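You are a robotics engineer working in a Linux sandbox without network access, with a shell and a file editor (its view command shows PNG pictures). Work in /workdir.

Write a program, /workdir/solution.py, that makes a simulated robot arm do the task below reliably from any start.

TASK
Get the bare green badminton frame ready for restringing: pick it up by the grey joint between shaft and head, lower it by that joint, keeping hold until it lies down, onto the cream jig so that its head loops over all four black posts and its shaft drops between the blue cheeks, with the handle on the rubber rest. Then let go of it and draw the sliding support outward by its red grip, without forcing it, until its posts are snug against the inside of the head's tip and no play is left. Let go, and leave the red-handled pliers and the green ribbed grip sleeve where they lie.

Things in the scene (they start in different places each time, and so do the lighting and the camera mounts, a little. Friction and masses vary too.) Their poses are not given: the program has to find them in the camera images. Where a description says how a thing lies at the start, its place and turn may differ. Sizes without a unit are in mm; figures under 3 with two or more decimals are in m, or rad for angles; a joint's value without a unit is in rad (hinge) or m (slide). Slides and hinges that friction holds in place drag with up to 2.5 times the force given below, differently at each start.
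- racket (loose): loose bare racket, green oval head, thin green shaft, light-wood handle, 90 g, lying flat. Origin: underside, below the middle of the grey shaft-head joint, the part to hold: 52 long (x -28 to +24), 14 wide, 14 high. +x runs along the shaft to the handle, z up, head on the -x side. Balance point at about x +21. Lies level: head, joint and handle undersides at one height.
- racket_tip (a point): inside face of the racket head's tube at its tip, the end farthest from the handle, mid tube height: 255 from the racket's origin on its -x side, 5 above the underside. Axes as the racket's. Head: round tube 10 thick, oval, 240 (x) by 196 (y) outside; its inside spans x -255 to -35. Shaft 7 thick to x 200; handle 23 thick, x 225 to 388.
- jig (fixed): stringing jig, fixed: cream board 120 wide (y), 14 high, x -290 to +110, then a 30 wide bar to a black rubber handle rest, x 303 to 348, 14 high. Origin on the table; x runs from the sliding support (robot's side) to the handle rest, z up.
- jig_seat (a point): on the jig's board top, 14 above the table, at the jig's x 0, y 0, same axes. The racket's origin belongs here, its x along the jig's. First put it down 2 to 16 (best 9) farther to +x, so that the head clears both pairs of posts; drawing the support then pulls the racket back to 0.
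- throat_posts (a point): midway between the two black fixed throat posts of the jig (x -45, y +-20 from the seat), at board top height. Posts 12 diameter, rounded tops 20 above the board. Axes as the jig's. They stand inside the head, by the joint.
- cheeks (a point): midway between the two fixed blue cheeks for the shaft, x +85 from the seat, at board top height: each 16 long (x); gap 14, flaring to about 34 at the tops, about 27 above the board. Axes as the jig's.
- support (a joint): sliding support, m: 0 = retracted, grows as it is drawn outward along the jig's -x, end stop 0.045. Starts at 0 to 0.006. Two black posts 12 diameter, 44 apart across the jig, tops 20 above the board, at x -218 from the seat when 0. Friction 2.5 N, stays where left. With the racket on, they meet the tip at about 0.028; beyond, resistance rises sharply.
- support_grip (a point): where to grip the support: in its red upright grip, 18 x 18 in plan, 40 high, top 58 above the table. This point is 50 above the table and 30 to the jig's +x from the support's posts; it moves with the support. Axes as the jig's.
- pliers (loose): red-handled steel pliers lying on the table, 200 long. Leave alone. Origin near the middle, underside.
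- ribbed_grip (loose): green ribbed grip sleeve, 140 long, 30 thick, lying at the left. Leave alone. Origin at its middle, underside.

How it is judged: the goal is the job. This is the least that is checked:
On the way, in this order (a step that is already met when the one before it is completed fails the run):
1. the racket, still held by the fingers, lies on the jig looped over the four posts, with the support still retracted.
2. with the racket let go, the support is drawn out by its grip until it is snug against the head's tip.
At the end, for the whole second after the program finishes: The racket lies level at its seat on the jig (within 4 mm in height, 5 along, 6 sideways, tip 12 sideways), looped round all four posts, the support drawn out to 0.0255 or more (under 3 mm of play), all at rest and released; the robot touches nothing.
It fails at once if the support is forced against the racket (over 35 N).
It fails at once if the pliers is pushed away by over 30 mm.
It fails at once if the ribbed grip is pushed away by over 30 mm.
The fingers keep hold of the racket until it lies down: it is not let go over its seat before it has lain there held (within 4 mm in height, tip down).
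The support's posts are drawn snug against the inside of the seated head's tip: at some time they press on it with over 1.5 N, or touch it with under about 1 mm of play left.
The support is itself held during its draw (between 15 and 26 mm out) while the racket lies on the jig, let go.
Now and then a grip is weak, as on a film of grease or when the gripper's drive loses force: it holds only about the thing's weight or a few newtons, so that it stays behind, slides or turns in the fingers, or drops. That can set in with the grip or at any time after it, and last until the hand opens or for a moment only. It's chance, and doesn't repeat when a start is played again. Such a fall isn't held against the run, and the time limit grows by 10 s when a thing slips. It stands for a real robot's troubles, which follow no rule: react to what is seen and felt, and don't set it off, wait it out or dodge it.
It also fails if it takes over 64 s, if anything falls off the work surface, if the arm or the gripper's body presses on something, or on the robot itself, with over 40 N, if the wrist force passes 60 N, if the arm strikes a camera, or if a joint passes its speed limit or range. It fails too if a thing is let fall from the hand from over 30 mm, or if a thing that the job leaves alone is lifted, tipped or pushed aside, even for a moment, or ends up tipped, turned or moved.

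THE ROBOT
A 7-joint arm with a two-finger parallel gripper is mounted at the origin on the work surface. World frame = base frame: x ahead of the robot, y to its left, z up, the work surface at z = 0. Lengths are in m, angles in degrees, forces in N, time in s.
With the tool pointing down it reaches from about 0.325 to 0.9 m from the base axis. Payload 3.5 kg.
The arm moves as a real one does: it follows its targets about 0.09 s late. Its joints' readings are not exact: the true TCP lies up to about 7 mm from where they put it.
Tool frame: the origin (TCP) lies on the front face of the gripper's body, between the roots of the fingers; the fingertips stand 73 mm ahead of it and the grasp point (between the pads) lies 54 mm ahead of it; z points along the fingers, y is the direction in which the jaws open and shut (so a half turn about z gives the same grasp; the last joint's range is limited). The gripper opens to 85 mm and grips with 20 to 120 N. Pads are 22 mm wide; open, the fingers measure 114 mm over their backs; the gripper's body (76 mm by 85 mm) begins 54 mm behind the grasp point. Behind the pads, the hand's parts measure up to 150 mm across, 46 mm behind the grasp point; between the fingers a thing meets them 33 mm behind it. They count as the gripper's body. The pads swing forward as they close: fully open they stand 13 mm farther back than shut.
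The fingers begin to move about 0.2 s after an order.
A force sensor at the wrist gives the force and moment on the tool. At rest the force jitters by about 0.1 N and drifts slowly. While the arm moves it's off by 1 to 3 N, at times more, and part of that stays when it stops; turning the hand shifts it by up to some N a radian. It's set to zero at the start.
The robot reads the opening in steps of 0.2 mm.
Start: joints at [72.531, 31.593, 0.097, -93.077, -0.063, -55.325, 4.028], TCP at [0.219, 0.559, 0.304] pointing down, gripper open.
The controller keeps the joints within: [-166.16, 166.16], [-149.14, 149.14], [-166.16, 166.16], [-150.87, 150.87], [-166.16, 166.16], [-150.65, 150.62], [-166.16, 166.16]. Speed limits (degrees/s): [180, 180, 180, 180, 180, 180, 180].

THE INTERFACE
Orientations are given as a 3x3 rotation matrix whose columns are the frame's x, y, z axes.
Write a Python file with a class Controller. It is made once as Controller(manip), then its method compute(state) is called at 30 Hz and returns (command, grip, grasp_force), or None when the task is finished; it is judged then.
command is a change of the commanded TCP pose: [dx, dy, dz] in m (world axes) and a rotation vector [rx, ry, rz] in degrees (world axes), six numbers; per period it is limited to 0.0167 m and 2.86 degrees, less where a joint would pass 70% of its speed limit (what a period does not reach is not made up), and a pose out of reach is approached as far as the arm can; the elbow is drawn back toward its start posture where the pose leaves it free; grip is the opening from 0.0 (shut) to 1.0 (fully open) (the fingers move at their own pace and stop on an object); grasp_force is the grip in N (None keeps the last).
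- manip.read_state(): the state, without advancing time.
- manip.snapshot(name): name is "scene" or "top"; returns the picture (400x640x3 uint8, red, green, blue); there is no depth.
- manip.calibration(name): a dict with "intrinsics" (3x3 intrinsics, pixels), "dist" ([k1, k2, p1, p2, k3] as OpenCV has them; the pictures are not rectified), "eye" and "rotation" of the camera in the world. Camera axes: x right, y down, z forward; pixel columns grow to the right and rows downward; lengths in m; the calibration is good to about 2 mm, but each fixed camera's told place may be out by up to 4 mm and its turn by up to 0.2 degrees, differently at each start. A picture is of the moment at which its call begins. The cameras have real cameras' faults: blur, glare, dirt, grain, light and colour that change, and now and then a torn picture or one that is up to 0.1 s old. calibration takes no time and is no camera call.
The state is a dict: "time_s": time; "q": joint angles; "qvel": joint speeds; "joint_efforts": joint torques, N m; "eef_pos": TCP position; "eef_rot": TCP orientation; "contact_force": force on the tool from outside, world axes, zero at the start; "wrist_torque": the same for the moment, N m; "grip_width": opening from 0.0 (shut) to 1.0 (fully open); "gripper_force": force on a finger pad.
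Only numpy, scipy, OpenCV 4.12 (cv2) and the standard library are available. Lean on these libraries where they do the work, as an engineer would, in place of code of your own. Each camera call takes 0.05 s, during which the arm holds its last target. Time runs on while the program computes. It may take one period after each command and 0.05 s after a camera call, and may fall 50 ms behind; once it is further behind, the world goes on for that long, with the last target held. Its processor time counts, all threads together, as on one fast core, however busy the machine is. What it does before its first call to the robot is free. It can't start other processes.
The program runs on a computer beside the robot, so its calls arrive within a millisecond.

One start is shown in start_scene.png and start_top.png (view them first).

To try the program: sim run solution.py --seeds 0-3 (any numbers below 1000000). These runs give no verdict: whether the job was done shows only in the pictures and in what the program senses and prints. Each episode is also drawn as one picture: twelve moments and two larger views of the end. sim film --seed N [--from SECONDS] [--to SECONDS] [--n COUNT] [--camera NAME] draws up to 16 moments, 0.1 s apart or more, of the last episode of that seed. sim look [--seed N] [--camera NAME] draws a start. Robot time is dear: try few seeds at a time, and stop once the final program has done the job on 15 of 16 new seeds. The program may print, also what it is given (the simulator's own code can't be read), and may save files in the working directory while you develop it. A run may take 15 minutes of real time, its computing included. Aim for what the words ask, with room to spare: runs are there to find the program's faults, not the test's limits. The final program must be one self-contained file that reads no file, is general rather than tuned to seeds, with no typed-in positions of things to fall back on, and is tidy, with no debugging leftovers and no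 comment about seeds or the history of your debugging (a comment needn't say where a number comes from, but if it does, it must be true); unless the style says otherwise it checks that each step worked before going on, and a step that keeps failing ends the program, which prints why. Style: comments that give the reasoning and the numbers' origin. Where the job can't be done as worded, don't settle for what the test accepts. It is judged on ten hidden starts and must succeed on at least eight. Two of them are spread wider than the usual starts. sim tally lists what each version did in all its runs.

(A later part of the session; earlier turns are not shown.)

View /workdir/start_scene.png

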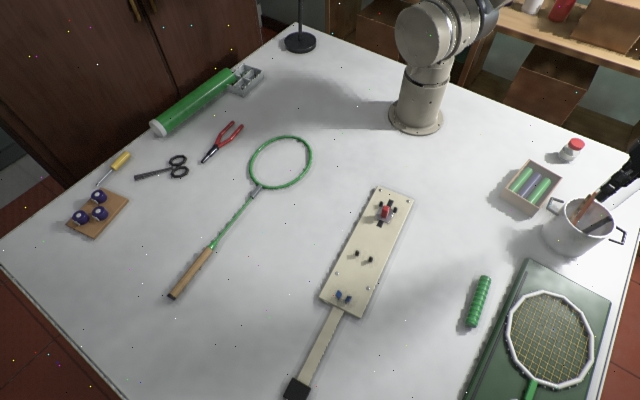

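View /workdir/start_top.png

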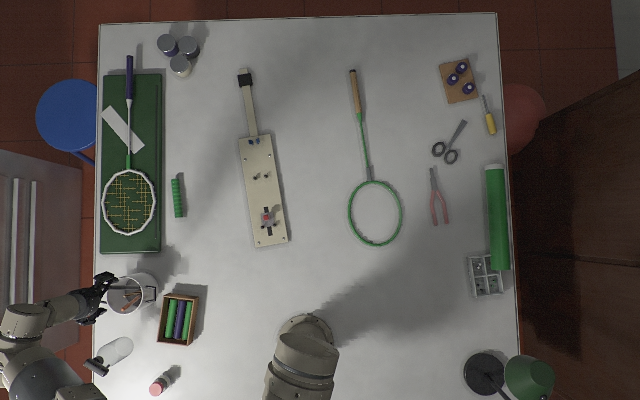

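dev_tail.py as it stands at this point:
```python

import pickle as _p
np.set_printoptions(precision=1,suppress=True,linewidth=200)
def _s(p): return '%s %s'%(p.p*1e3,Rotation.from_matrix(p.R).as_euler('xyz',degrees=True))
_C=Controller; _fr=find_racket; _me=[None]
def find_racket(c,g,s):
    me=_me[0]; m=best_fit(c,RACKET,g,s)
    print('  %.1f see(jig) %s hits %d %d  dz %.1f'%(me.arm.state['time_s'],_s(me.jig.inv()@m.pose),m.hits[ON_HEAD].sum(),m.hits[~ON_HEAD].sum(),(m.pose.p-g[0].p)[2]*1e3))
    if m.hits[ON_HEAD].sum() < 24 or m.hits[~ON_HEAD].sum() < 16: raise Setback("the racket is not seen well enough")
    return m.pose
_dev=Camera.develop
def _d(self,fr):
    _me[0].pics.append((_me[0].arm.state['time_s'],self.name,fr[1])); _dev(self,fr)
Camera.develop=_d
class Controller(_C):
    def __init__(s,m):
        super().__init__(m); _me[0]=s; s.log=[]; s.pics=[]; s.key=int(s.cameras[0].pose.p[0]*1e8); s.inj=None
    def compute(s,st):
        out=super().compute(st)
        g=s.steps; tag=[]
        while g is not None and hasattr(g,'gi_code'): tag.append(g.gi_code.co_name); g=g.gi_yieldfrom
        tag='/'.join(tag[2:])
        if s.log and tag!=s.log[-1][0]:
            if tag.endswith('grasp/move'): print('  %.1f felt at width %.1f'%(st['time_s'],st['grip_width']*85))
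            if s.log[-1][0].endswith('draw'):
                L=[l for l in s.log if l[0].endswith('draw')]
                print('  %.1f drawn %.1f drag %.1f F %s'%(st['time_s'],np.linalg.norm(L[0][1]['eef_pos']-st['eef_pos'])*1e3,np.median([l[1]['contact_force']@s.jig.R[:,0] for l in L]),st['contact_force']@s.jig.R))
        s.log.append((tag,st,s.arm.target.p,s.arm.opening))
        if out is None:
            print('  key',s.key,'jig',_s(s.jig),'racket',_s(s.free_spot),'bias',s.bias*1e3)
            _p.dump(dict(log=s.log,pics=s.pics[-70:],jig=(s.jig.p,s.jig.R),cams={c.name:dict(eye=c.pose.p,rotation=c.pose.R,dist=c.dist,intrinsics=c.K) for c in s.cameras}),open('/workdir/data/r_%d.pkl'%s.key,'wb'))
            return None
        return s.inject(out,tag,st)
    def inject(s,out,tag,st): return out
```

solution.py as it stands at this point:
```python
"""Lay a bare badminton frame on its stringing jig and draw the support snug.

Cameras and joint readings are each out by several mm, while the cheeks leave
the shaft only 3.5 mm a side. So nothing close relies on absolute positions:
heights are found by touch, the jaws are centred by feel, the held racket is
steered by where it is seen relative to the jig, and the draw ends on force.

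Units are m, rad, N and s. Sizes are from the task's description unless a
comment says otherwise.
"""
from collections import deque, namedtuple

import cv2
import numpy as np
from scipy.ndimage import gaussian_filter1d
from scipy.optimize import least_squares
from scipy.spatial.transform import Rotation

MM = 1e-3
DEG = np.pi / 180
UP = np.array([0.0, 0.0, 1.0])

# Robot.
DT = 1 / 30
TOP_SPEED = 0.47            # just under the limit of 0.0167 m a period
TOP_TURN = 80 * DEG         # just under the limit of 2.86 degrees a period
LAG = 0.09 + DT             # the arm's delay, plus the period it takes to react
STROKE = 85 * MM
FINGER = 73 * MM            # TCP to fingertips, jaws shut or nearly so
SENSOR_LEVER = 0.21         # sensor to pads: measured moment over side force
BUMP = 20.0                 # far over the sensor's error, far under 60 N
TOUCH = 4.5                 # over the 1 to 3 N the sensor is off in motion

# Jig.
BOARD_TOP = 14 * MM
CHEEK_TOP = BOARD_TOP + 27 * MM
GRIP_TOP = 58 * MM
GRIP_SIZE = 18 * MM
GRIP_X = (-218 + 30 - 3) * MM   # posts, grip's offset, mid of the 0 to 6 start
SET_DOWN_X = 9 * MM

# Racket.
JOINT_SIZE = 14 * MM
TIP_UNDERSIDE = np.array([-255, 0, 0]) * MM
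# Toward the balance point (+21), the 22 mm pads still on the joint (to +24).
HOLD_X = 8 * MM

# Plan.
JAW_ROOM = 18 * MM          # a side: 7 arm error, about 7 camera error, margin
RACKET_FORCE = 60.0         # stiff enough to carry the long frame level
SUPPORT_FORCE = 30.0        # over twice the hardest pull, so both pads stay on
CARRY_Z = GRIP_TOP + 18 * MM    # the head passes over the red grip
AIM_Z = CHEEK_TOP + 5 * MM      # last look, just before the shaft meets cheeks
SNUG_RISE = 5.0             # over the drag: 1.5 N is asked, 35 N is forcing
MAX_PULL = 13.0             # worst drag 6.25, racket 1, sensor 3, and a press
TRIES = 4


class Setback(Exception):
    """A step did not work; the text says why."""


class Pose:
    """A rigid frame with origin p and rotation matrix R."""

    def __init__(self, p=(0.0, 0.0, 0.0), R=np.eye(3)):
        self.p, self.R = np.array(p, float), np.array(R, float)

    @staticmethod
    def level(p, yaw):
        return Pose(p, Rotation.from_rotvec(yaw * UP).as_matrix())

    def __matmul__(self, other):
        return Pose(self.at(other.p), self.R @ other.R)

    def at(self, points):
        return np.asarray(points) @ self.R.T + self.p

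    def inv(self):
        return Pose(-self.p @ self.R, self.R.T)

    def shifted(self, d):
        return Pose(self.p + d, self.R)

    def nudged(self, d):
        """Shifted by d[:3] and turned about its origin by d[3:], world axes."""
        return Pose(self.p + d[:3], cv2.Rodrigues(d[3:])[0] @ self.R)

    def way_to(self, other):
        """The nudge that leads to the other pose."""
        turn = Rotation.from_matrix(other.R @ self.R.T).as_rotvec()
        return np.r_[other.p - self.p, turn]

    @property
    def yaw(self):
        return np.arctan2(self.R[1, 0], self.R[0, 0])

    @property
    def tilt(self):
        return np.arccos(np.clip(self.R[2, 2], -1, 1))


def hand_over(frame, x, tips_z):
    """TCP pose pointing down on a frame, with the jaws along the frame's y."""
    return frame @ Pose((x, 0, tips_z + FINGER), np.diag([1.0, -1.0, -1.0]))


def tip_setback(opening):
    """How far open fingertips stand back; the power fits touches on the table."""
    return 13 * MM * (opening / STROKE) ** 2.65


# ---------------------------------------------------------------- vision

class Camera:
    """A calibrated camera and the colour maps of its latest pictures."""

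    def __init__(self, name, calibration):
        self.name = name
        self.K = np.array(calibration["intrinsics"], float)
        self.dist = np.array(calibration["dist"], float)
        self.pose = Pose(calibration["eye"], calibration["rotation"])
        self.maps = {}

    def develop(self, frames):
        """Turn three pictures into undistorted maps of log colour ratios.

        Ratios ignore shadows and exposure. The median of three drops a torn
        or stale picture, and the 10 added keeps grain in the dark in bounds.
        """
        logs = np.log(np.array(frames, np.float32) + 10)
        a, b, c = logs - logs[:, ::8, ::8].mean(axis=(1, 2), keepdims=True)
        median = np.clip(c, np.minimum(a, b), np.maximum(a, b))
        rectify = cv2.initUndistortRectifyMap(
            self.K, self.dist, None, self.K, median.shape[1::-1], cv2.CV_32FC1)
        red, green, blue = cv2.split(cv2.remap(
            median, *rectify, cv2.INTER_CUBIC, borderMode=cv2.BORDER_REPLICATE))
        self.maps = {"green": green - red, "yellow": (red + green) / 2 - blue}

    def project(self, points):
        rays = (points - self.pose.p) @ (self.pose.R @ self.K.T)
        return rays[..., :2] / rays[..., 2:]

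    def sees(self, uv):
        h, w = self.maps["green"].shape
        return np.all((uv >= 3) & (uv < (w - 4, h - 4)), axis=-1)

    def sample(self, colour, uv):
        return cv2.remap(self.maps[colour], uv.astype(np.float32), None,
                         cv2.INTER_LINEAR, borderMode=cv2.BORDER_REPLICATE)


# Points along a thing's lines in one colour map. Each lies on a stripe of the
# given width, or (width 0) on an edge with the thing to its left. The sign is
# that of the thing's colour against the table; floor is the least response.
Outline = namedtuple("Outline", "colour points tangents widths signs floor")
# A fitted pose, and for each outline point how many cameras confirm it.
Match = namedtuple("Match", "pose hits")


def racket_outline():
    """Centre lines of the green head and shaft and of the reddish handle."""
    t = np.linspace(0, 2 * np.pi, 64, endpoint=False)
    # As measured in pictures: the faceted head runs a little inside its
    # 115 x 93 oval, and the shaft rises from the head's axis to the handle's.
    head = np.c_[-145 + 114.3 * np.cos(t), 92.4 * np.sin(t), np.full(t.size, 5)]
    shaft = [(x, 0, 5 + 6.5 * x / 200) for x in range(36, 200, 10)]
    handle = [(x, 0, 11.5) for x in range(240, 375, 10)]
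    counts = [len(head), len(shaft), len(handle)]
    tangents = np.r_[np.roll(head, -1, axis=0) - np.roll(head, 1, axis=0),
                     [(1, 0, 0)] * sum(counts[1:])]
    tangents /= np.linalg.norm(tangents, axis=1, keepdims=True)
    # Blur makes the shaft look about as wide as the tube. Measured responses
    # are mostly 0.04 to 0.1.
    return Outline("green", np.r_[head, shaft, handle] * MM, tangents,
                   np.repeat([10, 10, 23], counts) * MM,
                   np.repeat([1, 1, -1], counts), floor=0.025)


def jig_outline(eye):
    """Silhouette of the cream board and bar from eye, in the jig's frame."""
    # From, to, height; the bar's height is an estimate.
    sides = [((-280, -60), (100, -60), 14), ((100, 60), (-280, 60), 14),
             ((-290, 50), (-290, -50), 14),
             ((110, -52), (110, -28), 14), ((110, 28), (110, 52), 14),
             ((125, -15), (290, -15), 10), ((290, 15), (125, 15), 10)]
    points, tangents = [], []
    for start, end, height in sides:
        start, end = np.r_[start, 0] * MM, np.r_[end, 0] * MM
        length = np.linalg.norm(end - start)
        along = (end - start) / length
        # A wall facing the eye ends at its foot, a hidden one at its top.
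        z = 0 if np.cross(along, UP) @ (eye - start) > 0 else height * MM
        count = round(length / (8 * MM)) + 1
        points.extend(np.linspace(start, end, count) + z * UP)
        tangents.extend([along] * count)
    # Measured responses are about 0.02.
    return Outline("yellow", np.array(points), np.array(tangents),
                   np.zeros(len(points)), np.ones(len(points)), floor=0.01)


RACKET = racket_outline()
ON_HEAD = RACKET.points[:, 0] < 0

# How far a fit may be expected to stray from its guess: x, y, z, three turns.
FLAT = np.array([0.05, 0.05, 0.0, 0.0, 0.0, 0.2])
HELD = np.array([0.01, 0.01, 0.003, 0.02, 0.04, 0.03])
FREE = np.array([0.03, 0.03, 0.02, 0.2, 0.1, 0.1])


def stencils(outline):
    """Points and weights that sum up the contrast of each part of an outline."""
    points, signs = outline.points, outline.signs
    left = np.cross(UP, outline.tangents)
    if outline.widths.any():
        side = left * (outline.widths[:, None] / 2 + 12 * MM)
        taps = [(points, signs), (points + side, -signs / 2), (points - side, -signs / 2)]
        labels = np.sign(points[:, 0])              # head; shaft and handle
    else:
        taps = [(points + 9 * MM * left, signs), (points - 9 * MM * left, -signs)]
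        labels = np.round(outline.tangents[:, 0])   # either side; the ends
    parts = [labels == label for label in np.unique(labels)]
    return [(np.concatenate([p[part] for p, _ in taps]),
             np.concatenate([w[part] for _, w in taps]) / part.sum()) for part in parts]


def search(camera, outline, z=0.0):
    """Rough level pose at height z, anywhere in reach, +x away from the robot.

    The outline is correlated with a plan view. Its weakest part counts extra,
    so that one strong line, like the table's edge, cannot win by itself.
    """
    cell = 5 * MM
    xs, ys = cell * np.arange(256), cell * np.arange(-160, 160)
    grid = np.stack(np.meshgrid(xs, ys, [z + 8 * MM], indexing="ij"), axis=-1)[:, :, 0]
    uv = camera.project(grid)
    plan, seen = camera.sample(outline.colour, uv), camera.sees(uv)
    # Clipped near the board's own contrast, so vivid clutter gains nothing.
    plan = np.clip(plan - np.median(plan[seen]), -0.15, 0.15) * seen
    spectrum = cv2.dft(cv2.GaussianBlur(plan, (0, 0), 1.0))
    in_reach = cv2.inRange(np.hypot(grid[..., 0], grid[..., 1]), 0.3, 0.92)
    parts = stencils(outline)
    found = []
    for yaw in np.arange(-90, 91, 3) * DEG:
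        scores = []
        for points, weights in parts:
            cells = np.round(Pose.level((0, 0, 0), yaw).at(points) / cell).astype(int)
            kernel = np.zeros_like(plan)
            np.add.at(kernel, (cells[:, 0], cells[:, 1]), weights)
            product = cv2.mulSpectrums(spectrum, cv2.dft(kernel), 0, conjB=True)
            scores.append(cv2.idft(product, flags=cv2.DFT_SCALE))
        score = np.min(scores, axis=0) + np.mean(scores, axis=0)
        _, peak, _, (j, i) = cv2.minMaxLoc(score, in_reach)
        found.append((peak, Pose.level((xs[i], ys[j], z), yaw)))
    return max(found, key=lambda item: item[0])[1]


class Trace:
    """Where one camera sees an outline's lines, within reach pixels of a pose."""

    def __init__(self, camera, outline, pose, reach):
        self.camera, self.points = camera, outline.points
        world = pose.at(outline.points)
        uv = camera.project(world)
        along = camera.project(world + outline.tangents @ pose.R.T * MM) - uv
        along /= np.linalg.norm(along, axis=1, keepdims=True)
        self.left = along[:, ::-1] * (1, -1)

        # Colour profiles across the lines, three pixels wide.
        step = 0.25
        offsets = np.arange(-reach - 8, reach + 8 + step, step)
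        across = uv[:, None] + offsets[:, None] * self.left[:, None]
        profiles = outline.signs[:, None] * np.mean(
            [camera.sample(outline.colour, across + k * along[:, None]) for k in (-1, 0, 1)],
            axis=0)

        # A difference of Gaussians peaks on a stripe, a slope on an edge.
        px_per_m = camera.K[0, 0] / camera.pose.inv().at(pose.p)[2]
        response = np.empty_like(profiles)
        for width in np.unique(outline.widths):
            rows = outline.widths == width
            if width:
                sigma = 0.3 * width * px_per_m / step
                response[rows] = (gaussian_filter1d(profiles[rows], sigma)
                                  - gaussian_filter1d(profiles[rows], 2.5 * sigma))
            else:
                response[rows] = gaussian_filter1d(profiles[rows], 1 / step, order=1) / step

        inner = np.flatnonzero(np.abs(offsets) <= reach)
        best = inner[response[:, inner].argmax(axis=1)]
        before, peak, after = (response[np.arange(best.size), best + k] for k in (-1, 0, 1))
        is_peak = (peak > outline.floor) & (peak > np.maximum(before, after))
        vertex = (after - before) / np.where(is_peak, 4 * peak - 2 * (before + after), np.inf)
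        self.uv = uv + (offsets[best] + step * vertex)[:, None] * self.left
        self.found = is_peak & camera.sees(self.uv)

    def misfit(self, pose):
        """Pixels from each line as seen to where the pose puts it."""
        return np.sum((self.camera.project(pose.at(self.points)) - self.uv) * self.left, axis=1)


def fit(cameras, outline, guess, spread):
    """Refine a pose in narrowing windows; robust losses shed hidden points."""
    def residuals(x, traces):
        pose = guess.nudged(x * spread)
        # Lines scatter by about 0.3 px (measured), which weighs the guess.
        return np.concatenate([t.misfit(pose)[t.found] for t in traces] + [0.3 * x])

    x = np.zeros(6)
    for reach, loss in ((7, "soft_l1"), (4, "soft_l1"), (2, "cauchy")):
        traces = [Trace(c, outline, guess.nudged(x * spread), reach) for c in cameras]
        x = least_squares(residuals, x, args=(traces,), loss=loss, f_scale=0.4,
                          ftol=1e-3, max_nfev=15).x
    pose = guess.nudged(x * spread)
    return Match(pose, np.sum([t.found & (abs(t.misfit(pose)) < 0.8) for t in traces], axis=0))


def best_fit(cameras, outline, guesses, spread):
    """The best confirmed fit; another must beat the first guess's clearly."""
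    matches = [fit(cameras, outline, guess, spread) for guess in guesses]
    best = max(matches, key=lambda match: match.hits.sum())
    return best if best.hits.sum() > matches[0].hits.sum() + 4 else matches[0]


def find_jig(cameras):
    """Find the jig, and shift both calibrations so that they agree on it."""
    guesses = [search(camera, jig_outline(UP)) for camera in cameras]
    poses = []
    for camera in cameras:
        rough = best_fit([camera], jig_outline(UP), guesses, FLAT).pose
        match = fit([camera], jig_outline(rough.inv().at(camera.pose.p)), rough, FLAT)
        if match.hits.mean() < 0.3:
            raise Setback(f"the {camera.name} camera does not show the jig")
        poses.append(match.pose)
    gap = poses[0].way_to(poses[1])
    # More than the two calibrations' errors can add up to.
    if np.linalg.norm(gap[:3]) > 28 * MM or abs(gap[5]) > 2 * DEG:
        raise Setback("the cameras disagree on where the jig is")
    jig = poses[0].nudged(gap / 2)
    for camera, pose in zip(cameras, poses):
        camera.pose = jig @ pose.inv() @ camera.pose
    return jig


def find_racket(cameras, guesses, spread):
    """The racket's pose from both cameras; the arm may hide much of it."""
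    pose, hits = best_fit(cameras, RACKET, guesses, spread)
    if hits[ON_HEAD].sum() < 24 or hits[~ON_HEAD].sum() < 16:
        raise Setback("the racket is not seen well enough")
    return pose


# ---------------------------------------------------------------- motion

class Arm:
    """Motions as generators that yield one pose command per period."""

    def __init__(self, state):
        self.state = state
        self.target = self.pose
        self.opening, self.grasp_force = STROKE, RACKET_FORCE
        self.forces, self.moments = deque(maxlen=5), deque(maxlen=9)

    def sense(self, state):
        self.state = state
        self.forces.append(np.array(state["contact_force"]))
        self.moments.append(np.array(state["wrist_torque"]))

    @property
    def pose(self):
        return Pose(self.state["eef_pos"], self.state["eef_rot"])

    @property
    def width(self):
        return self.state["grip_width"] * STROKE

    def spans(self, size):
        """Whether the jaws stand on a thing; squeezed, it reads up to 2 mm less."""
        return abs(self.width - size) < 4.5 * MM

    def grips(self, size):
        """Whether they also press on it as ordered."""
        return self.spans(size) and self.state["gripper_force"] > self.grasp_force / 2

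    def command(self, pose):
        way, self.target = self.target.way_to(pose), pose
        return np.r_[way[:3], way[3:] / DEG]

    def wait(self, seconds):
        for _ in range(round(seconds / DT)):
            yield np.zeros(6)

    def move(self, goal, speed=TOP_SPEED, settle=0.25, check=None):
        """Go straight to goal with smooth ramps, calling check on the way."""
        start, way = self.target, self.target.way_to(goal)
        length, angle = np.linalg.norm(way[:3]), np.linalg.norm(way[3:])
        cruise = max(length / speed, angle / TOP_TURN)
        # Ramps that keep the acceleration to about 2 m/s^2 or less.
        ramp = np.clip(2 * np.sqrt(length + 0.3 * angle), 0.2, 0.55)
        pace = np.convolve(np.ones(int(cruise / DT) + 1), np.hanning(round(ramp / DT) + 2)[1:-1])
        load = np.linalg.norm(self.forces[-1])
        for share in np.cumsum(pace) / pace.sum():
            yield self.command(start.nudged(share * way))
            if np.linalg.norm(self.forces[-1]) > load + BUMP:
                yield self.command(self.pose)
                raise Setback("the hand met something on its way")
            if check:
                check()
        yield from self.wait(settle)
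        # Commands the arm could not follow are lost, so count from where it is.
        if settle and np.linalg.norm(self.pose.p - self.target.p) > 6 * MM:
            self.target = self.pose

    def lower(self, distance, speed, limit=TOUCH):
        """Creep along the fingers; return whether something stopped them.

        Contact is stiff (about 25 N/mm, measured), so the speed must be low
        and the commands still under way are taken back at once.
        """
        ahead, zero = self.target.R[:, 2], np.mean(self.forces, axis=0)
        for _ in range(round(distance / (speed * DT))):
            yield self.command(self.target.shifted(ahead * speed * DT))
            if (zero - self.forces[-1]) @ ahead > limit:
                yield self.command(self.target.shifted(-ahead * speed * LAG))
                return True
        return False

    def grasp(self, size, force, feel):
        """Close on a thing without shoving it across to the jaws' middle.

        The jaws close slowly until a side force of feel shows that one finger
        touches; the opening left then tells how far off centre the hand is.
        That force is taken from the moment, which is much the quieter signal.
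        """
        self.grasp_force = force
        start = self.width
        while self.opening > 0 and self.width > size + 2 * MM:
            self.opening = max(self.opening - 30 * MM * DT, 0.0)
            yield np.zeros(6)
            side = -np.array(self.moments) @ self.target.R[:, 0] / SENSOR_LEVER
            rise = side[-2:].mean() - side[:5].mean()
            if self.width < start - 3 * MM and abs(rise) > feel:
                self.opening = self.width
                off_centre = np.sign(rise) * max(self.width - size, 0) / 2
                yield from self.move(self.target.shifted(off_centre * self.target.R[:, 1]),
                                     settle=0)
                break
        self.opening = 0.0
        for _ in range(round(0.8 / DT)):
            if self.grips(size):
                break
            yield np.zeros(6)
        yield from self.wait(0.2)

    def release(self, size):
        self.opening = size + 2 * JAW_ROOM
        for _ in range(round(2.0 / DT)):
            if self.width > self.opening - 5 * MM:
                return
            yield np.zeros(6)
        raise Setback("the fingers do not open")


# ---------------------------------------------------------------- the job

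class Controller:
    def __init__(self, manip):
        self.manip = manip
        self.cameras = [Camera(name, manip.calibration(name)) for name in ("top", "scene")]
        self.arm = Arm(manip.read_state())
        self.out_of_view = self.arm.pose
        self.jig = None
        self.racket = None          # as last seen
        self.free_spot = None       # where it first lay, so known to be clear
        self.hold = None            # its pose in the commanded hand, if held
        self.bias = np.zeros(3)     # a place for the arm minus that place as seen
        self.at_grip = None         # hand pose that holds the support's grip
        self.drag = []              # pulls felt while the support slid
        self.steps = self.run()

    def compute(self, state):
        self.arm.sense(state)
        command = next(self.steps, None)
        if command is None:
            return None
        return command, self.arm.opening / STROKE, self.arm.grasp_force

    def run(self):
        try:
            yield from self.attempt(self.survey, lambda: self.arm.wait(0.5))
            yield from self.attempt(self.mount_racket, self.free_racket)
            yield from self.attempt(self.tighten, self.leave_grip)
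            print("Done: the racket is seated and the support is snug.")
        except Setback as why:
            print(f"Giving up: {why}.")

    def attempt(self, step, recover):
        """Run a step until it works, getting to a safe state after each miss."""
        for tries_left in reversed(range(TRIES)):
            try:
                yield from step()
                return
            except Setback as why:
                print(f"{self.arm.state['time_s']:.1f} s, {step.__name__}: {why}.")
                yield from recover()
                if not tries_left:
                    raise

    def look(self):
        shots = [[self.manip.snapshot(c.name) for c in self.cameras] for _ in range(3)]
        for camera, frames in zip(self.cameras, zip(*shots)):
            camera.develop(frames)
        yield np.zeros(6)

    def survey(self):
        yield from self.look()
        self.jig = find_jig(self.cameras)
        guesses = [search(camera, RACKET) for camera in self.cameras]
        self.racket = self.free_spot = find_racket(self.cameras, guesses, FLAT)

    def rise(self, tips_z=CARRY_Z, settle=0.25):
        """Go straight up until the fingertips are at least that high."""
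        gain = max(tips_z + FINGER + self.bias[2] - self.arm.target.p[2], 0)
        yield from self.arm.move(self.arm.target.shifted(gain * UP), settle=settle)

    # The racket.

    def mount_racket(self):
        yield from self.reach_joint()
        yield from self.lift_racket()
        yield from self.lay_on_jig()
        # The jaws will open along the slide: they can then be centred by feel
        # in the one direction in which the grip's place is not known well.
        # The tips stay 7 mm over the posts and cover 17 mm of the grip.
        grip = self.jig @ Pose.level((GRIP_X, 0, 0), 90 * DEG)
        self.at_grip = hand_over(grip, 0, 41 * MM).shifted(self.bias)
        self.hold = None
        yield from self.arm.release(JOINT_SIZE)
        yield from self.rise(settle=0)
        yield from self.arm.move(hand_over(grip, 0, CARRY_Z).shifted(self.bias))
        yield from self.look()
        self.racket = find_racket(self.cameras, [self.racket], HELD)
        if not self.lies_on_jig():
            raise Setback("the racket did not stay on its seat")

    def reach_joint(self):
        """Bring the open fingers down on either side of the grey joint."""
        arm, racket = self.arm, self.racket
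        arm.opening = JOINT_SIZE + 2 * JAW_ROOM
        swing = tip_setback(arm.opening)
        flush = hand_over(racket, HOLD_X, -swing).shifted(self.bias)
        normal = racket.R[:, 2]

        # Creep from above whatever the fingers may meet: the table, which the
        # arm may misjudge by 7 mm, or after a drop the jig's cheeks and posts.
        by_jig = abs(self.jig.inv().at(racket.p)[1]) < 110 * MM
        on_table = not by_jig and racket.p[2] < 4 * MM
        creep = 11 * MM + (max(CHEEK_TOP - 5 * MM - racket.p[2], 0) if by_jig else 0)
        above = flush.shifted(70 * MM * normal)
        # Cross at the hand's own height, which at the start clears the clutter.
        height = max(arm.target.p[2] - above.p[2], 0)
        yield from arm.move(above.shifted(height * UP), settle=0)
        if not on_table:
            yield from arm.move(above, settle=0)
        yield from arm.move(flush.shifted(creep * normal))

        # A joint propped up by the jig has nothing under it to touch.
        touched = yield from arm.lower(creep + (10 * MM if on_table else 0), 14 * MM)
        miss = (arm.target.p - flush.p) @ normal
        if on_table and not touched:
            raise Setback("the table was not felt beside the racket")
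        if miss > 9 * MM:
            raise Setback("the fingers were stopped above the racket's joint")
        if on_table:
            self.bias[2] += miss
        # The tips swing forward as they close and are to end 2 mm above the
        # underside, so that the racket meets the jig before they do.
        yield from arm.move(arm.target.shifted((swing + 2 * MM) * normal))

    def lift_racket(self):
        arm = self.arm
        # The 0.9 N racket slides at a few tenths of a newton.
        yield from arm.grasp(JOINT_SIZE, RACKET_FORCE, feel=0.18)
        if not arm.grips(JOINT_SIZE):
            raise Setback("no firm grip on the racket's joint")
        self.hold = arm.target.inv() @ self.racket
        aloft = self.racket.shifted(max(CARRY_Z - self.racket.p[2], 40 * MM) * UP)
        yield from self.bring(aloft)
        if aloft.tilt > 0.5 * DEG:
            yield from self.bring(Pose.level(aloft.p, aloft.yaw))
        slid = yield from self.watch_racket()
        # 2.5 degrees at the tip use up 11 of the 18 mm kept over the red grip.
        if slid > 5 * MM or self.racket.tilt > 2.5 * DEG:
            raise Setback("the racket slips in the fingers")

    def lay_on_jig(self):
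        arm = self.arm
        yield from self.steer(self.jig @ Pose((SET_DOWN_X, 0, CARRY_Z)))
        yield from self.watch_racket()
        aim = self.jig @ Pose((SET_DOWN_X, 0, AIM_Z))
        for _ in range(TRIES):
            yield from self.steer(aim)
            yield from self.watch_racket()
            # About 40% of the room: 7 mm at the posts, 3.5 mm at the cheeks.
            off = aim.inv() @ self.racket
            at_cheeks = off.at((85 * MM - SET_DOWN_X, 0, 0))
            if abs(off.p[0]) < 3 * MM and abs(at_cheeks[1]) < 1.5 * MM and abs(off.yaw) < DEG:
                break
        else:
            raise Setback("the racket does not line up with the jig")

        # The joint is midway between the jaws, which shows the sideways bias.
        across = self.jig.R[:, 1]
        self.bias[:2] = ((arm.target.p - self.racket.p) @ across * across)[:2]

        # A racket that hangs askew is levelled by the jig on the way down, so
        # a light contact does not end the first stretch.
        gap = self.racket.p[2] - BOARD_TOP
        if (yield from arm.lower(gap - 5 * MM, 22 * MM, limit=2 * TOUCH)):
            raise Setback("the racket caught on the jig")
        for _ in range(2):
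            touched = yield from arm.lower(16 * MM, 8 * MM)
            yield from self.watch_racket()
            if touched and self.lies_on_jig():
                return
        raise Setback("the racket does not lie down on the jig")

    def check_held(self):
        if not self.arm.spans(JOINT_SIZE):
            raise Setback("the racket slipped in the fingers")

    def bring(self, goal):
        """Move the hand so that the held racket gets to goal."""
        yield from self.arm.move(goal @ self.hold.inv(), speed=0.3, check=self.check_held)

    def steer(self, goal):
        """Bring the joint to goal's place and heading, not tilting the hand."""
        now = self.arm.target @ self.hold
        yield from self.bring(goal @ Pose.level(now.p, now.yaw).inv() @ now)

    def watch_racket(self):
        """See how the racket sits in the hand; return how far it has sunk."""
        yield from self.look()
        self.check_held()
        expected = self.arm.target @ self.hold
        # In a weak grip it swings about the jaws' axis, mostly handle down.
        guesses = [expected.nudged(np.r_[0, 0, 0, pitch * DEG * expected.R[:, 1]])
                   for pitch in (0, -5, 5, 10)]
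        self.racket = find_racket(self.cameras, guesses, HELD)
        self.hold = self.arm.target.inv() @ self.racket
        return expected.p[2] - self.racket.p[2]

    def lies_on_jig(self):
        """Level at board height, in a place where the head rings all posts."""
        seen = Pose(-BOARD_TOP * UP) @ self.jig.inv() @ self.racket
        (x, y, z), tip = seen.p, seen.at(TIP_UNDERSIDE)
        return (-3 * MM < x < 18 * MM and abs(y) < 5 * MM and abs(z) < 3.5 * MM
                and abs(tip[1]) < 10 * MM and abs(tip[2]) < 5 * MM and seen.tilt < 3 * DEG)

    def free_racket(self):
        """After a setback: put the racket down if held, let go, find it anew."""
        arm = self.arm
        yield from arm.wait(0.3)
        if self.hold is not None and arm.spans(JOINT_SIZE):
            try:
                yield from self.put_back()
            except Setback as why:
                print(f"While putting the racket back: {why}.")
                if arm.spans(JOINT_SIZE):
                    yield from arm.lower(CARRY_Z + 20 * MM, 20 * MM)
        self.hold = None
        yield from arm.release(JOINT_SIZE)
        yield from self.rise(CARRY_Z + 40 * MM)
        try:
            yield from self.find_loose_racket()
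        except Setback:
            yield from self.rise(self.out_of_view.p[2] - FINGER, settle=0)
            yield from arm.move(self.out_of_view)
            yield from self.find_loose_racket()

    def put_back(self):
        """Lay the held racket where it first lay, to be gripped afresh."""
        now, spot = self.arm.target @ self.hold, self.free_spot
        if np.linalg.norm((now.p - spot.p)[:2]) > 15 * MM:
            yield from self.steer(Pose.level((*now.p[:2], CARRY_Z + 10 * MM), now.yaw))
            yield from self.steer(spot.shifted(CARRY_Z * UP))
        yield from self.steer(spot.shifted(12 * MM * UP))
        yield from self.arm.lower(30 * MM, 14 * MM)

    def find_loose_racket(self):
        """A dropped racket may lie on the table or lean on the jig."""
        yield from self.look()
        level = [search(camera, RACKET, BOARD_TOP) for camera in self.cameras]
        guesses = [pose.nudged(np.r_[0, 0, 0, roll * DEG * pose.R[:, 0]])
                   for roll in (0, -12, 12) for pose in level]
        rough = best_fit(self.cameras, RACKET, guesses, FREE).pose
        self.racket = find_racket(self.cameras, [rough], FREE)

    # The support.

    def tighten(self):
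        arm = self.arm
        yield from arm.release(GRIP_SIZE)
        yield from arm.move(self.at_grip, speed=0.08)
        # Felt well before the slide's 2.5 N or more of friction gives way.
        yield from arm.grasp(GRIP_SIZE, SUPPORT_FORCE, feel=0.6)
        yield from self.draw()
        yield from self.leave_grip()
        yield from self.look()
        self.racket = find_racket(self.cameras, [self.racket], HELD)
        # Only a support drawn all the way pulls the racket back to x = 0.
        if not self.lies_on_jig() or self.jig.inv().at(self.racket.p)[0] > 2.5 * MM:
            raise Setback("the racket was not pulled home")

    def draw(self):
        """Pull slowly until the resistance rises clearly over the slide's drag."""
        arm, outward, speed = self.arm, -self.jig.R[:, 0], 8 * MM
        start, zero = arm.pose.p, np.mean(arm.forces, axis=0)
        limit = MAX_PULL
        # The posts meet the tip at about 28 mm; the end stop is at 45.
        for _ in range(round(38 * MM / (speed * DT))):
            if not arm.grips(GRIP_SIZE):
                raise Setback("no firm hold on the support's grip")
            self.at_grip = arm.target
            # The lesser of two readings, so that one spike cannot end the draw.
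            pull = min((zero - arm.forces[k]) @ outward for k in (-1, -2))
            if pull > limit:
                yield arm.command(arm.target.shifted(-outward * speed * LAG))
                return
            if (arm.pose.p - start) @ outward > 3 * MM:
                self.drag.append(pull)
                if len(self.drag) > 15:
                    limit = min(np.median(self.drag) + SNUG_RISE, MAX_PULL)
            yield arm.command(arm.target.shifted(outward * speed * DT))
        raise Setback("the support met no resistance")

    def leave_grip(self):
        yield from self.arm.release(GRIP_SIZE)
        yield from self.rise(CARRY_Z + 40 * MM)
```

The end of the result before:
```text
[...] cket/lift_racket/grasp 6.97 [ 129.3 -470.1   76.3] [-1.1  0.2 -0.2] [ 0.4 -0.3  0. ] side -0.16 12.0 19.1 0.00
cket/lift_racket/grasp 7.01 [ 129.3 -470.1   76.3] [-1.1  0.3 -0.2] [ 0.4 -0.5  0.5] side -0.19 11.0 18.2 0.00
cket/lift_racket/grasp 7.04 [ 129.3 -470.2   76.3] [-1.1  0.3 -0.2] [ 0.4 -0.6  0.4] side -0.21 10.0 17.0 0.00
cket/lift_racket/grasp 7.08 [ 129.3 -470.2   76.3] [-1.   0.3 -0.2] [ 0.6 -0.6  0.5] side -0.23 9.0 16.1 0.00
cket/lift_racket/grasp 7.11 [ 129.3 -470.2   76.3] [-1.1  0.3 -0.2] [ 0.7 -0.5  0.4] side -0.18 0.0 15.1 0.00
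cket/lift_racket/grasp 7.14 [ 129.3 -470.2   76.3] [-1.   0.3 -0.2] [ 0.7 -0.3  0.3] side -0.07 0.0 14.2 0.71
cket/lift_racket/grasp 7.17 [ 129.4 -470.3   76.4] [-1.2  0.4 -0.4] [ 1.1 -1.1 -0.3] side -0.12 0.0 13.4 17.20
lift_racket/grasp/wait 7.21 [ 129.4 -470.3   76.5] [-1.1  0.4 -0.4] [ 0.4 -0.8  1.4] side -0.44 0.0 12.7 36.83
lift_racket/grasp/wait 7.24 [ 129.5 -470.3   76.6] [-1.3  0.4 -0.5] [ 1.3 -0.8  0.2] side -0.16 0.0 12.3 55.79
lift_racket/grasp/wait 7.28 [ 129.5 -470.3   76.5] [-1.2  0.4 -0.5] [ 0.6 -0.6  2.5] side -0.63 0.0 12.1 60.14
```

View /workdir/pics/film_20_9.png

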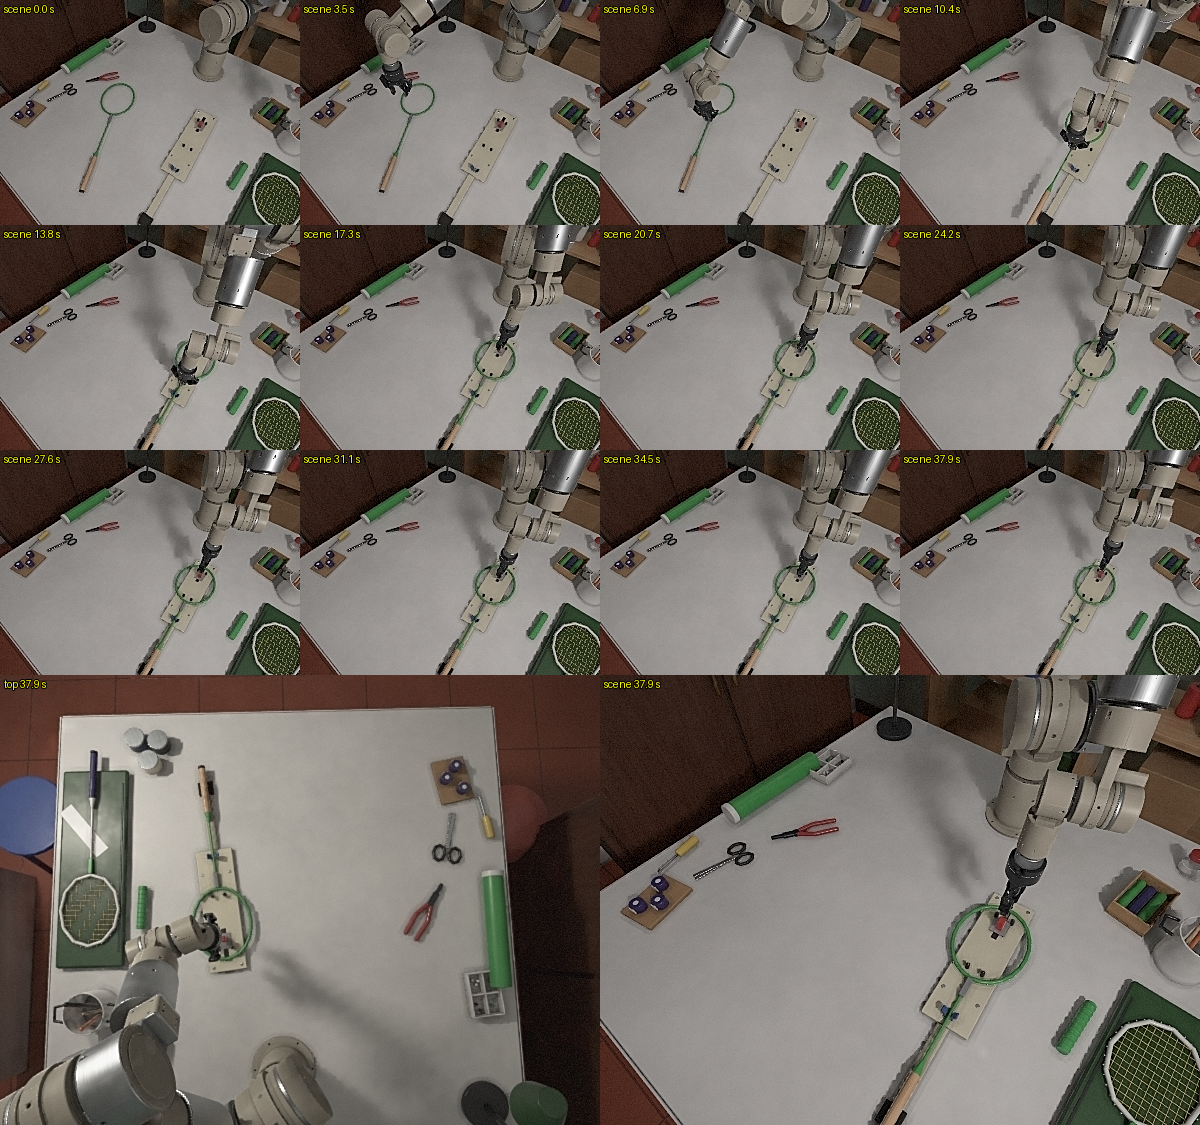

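```bash
cd /workdir; python3 - <<'E'
s=open('solution.py').read()
def rep(a,b):
    global s
    assert s.count(a)==1,a
    s=s.replace(a,b)
def between(a,b,new):
    global s
    i=s.index(a); j=s.index(b,i); s=s[:i]+new+s[j:]
between("    def grasp(self","    def release(",'''    def centre_by_feel(self, size):
        """Centre the jaws on a thing that resists, without shoving it far.

        They close slowly until a side force shows that one finger touches; the
        opening left then tells how far off centre the hand is. The force is
        taken from the moment, which is the quieter signal (0.04 N, measured).
        """
        start = self.width
        while self.opening > 0 and self.width > size + 2 * MM:
            self.opening = max(self.opening - 30 * MM * DT, 0.0)
            yield np.zeros(6)
            side = -np.array(self.moments) @ self.target.R[:, 0] / SENSOR_LEVER
            rise = side[-2:].mean() - side[:5].mean()
            if self.width < start - 3 * MM and abs(rise) > 0.6:
                yield from self.sidestep(np.sign(rise) * max(self.width - size, 0) / 2)
                return

    def sidestep(self, distance):
        yield from self.move(self.target.shifted(distance * self.target.R[:, 1]), settle=0)

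    def squeeze(self, size):
        """Shut the jaws, and give the grip time to build up."""
        self.opening = 0.0
        for _ in range(round(0.8 / DT)):
            if self.grips(size):
                break
            yield np.zeros(6)
        yield from self.wait(FINGER_LAG)

''')
rep("STROKE = 85","FINGER_LAG = 0.2 + DT       # the same for the fingers\nSTROKE = 85")
rep('''    def spans(self, size):''','''    @property
    def force(self):
        return np.mean(self.forces, axis=0)

    @property
    def empty(self):
        """Whether the jaws are shut too far to hold even the 7 mm shaft."""
        return self.width < 2.5 * MM

    def spans(self, size):''')
rep("self.target.R[:, 2], np.mean(self.forces, axis=0)","self.target.R[:, 2], self.force")
rep("        yield from self.lift_racket()\n","        yield from self.centre_on_joint()\n        yield from self.lift_racket()\n")
between("        arm, racket = self.arm, self.racket\n","        above = flush",'''        arm, racket = self.arm, self.racket
        # Seen heights are good to about 5 mm, so the tilt tells more of whether
        # a dropped racket leans on the jig: 1.2 degrees at the least.
        by_jig = abs(self.jig.inv().at(racket.p)[1]) < 110 * MM
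        on_table = not by_jig and racket.tilt < DEG
        if on_table:
            racket = Pose.level((*racket.p[:2], 0), racket.yaw)
        arm.opening, arm.grasp_force = JOINT_SIZE + 2 * JAW_ROOM, RACKET_FORCE
        swing = tip_setback(arm.opening)
        flush = hand_over(racket, HOLD_X, -swing).shifted(self.bias)
        normal = racket.R[:, 2]

        # Creep from above whatever the fingers may meet: the table, which the
        # arm may misjudge by 7 mm, or after a drop the jig's cheeks and posts.
        creep = 11 * MM + (max(CHEEK_TOP - 5 * MM - racket.p[2], 0) if by_jig else 0)
''')
between("    def lift_racket(self","    def lay_on_jig",'''    def centre_on_joint(self):
        """Centre the jaws by sight, as the racket is too light to be felt.

        Closing off centre would sweep it sideways, and the pliers may lie close
        by. So each finger closes 3 mm at a time until the racket stirs.
        """
        arm, resting = self.arm, None
        for room in np.array([15, 10, 7, 4]) * MM:
            arm.opening = JOINT_SIZE + 2 * room
            yield from arm.wait(FINGER_LAG)
            yield from self.look()
            self.racket = find_racket(self.cameras, [self.racket], HELD)
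            across = self.racket.at((HOLD_X, 0, 0)) @ arm.target.R[:, 1]
            if resting is None:
                resting = across
            elif abs(across - resting) > 0.8 * MM:
                yield from arm.sidestep(np.sign(resting - across) * room)
                return

    def lift_racket(self):
        arm = self.arm
        yield from arm.squeeze(JOINT_SIZE)
        if not arm.grips(JOINT_SIZE):
            raise Setback("no firm grip on the racket's joint")
        self.hold = arm.target.inv() @ self.racket
        yield from self.bring(self.racket.shifted(max(CARRY_Z - self.racket.p[2], 40 * MM) * UP))
        # A leaning racket was met square on, so an upright hand levels it.
        tips = arm.target @ hand_over(Pose(), 0, 0).inv()
        if tips.tilt > 0.1 * DEG:
            yield from arm.move(hand_over(Pose.level(tips.p, tips.yaw), 0, 0))
        sunk = yield from self.watch_racket()
        # 2.5 degrees at the tip use up 11 of the 18 mm kept over the red grip.
        if sunk > 5 * MM or abs(self.racket.R[2, 0]) > np.sin(2.5 * DEG):
            raise Setback("the racket slips in the fingers")

''')
rep("So each finger closes 3 mm at a time","So the fingers close a few mm at a time")
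between("        # The joint is midway between","        # A racket that hangs askew","")
rep('''        if not self.arm.spans(JOINT_SIZE):
            raise Setback("the racket slipped in the fingers")''','''        if self.arm.empty:
            raise Setback("the racket slipped out of the fingers")''')
rep('''        return expected.p[2] - self.racket.p[2]
''','''        if not self.arm.spans(JOINT_SIZE):
            raise Setback("the fingers are no longer on the racket's joint")
        # The joint is midway between the jaws, which shows the sideways bias.
        across = self.arm.target.R[:2, 1]
        self.bias[:2] = (self.arm.target.p - self.racket.p)[:2] @ across * across
        return expected.p[2] - self.racket.p[2]
''')
between('''        """Level at board height''',"    def free_racket",'''        """Level at board height, in a place where the head rings all posts.

        Heights allow for the cameras' error; lying on a post adds 20 mm.
        """
        seen = Pose(-BOARD_TOP * UP) @ self.jig.inv() @ self.racket
        (x, y, z), tip = seen.p, seen.at(TIP_UNDERSIDE)
        return (-4 * MM < x < 18 * MM and abs(y) < 5 * MM and abs(z) < 6 * MM
                and abs(tip[1]) < 10 * MM and abs(tip[2]) < 9 * MM and seen.tilt < 4 * DEG)

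''')
rep("self.hold is not None and arm.spans(JOINT_SIZE)","self.hold is not None and not arm.empty")
rep("                if arm.spans(JOINT_SIZE):","                if not arm.empty:")
between("            yield from self.steer(Pose.level((*now.p","    def find_loose",'''            droop = max(now.p[2] - now.at(TIP_UNDERSIDE)[2], 0)
            for place in (now, spot):
                yield from self.steer(Pose.level((*place.p[:2], CARRY_Z + droop), place.yaw))
        yield from self.steer(spot.shifted(16 * MM * UP))
        yield from self.arm.lower(CARRY_Z, 16 * MM)

''')
between("        yield from arm.release(GRIP_SIZE)\n        yield from arm.move(self.at_grip","        yield from self.leave_grip()",'''        arm.grasp_force = SUPPORT_FORCE
        yield from arm.release(GRIP_SIZE)
        yield from arm.move(self.at_grip, speed=0.08, settle=0.4)
        zero = arm.force    # before the fingers close and load the wrist
        yield from arm.centre_by_feel(GRIP_SIZE)
        yield from arm.squeeze(GRIP_SIZE)
        yield from self.draw(zero)
''')
rep("def draw(self):","def draw(self, zero):")
rep('''        start, zero = arm.pose.p, np.mean(arm.forces, axis=0)
        limit = MAX_PULL
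''','''        start, limit = arm.pose.p, MAX_PULL
''')
open('solution.py','w').write(s)
t=open('dev_tail.py').read().replace("tag.endswith('grasp/move')","tag.endswith('sidestep/move')").replace("felt at","sidestep at")
open('dev_tail.py','w').write(t)
E
cat > t2.py <<'E'
from solution import *
import pickle,glob
np.set_printoptions(precision=1,suppress=True)
for f in sorted(glob.glob('data/g_*')):
  d=pickle.load(open(f,'rb')); cams=[Camera(c,d[c+'_cal']) for c in('top','scene')]
  for c in cams:c.develop(d[c.name][3:])
  j=find_jig(cams); r=find_racket(cams,[search(c,RACKET) for c in cams],FLAT); r6=find_racket(cams,[r],FREE)
  print(j.p*1e3,r.p*1e3,r.way_to(r6)*np.repeat([1e3,57.3],3))
E
python3 t2.py; cat solution.py dev_tail.py > dev.py; sim run dev.py --seeds 9,11
```

```text
[630.2 224.3   0. ] [ 605.7 -228.2    0. ] [ 0.1  1.   3.1 -0.2 -0.7  0.2]
[647.6 101.4   0. ] [ 604.5 -289.3    0. ] [ 0.2  0.1  0.5  0.8  0.1 -0.2]
[618.7 265.2   0. ] [ 652.2 -168.9    0. ] [ 0.9  1.2  3.6 -0.2 -0.2  0.1]
[629.1 278.3   0. ] [ 684.9 -205.     0. ] [-0.3 -0.7 -2.2  0.8  0.3 -0.1]
[633.6  69.7   0. ] [ 683.  -158.9    0. ] [ 0.1  0.2  0.5  0.3 -0.1  0. ]
[599.7 208.6   0. ] [ 673.1 -214.9    0. ] [-0.3 -0.8 -2.3  0.4  0.2 -0. ]
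[629.8 146.3   0. ] [ 665.3 -153.6    0. ] [-0.6 -1.6 -4.4  0.8  0.6 -0.4]
[571.9 271.9   0. ] [ 655.1 -264.7    0. ] [ 0.8  1.1  3.5  0.2 -0.   0. ]
[576.9 191.3   0. ] [ 664.  -162.8    0. ] [-0.1 -0.  -0.  -0.4 -0.1 -0. ]
[550.8 301.7   0. ] [ 560.2 -359.2    0. ] [ 0.2  0.1  0.2  0.6  0.2 -0.1]
[627.6 195.2   0. ] [ 634.  -268.3    0. ] [ 0.1  0.2  0.6  0.2 -0.2  0. ]
[642.4 232.1   0. ] [ 608.7 -292.1    0. ] [-0.2 -0.6 -1.5  0.1  0.2 -0.1]
[628.8 141.1   0. ] [ 542.3 -327.3    0. ] [-0.5 -1.3 -3.4  0.3  0.2 -0.1]
[571.1 255.5   0. ] [ 642.1 -194.6    0. ] [-0.2 -0.7 -1.9  0.6  0.3 -0.2]
[669.5 119.3   0. ] [ 582.9 -264.2    0. ] [-0.3  0.   0.4  0.3 -0.4  0.2]
[637.9 150.8   0. ] [ 629.6 -256.6    0. ] [ 0.   0.  -0.   0.3 -0.   0. ]
seed 9: ran (29.34 s, 0.28 s of it while the program computed)
  peaks (forces smoothed over 0.04 s; joint_speed as a share of its limit): {'wrist_N': 13.5, 'joint_speed': 0.33}
  printed:
      0.3 see(jig) [  21.3 -429.3    0. ] [ 0.  0. 21.] hits 128 62  dz 0.0
      6.2 see(jig) [  21.6 -430.    -1.7] [-0.2  0.3 20.9] hits 83 45  dz -1.7
      6.8 see(jig) [  21.6 -430.1   -1.8] [-0.3  0.3 20.9] hits 84 45  dz -0.1
      7.3 see(jig) [  21.5 -429.8   -1.1] [-0.3  0.2 20.9] hits 84 45  dz 0.7
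      7.9 see(jig) [  21.8 -430.8   -1. ] [-0.2  0.1 21. ] hits 85 45  dz 0.2
      7.9 sidestep at width 22.0
      10.0 see(jig) [  21.8 -430.7   73.2] [ 0.2  0.6 20.3] hits 79 43  dz -2.8
      12.5 see(jig) [14.7  0.3 78.1] [ 0.   0.1 -0. ] hits 94 53  dz 2.1
      13.6 see(jig) [ 9.8  0.7 46.9] [0.1 0.1 0.1] hits 93 53  dz 0.9
      16.1 see(jig) [ 9.2  0.3 12.7] [-0.3  0.6  0. ] hits 93 49  dz -0.7
      19.3 see(jig) [ 9.2  0.6 14.4] [-0.  -0.2  0.1] hits 114 54  dz 1.7
      21.8 sidestep at width 21.2
      26.3 drawn 28.8 drag 2.7 F [ 9.1 -6.7 -4.6]
      28.0 see(jig) [-0.4  0.7 14.9] [-0.3 -0.3  0.1] hits 115 56  dz 0.5
    Done: the racket is seated and the support is snug.
      key 37527389 jig [599.6 208.6   0. ] [0. 0. 7.] racket [ 673.2 -215.     0. ] [ 0.  0. 28.] bias [-0.7  4.9  1.1]
seed 11: ran (26.97 s, 0.37 s of it while the program computed)
  peaks (forces smoothed over 0.04 s; joint_speed as a share of its limit): {'wrist_N': 17.33, 'joint_speed': 0.33}
  printed:
      0.3 see(jig) [  80.4 -219.5    0. ] [ 0.   0.  -7.6] hits 128 62  dz 0.0
      6.2 see(jig) [  80.4 -219.4    0.5] [ 0.2 -0.  -7.6] hits 95 49  dz 0.5
      6.8 see(jig) [  80.3 -220.2   -0.8] [ 0.3  0.4 -7.9] hits 94 49  dz -1.3
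      6.8 sidestep at width 34.1
      9.0 see(jig) [  80.4 -217.3   75.8] [ 0.2  0.2 -8.1] hits 93 48  dz -0.2
      10.9 see(jig) [10.5  0.2 77.6] [ 1.4 -0.4 -0. ] hits 72 43  dz 1.6
      11.9 see(jig) [ 8.5  1.  46.1] [ 1.4 -0.4  0.1] hits 73 44  dz 0.1
      14.2 see(jig) [ 8.6  0.8 15. ] [ 2.2 -0.8  0.1] hits 74 39  dz 0.4
      17.5 see(jig) [ 8.8  0.2 15. ] [ 0.5 -0.2 -0. ] hits 109 54  dz 0.0
      19.9 sidestep at width 23.1
      24.0 drawn 23.6 drag 5.9 F [12.2 -7.1 -7.9]
      25.7 see(jig) [-0.8  0.1 15.6] [ 0.3 -0.4  0. ] hits 113 56  dz 0.6
    Done: the racket is seated and the support is snug.
      key 37422643 jig [633.7  69.6   0. ] [ 0.  0. -8.] racket [ 683.  -158.9    0. ] [  0.    0.  -15.6] bias [0.9 6.9 1.1]
seed 9 drawn, picture: /workdir/pics/film_22_9.png
seed 11 drawn, picture: /workdir/pics/film_22_11.png
2 run
```

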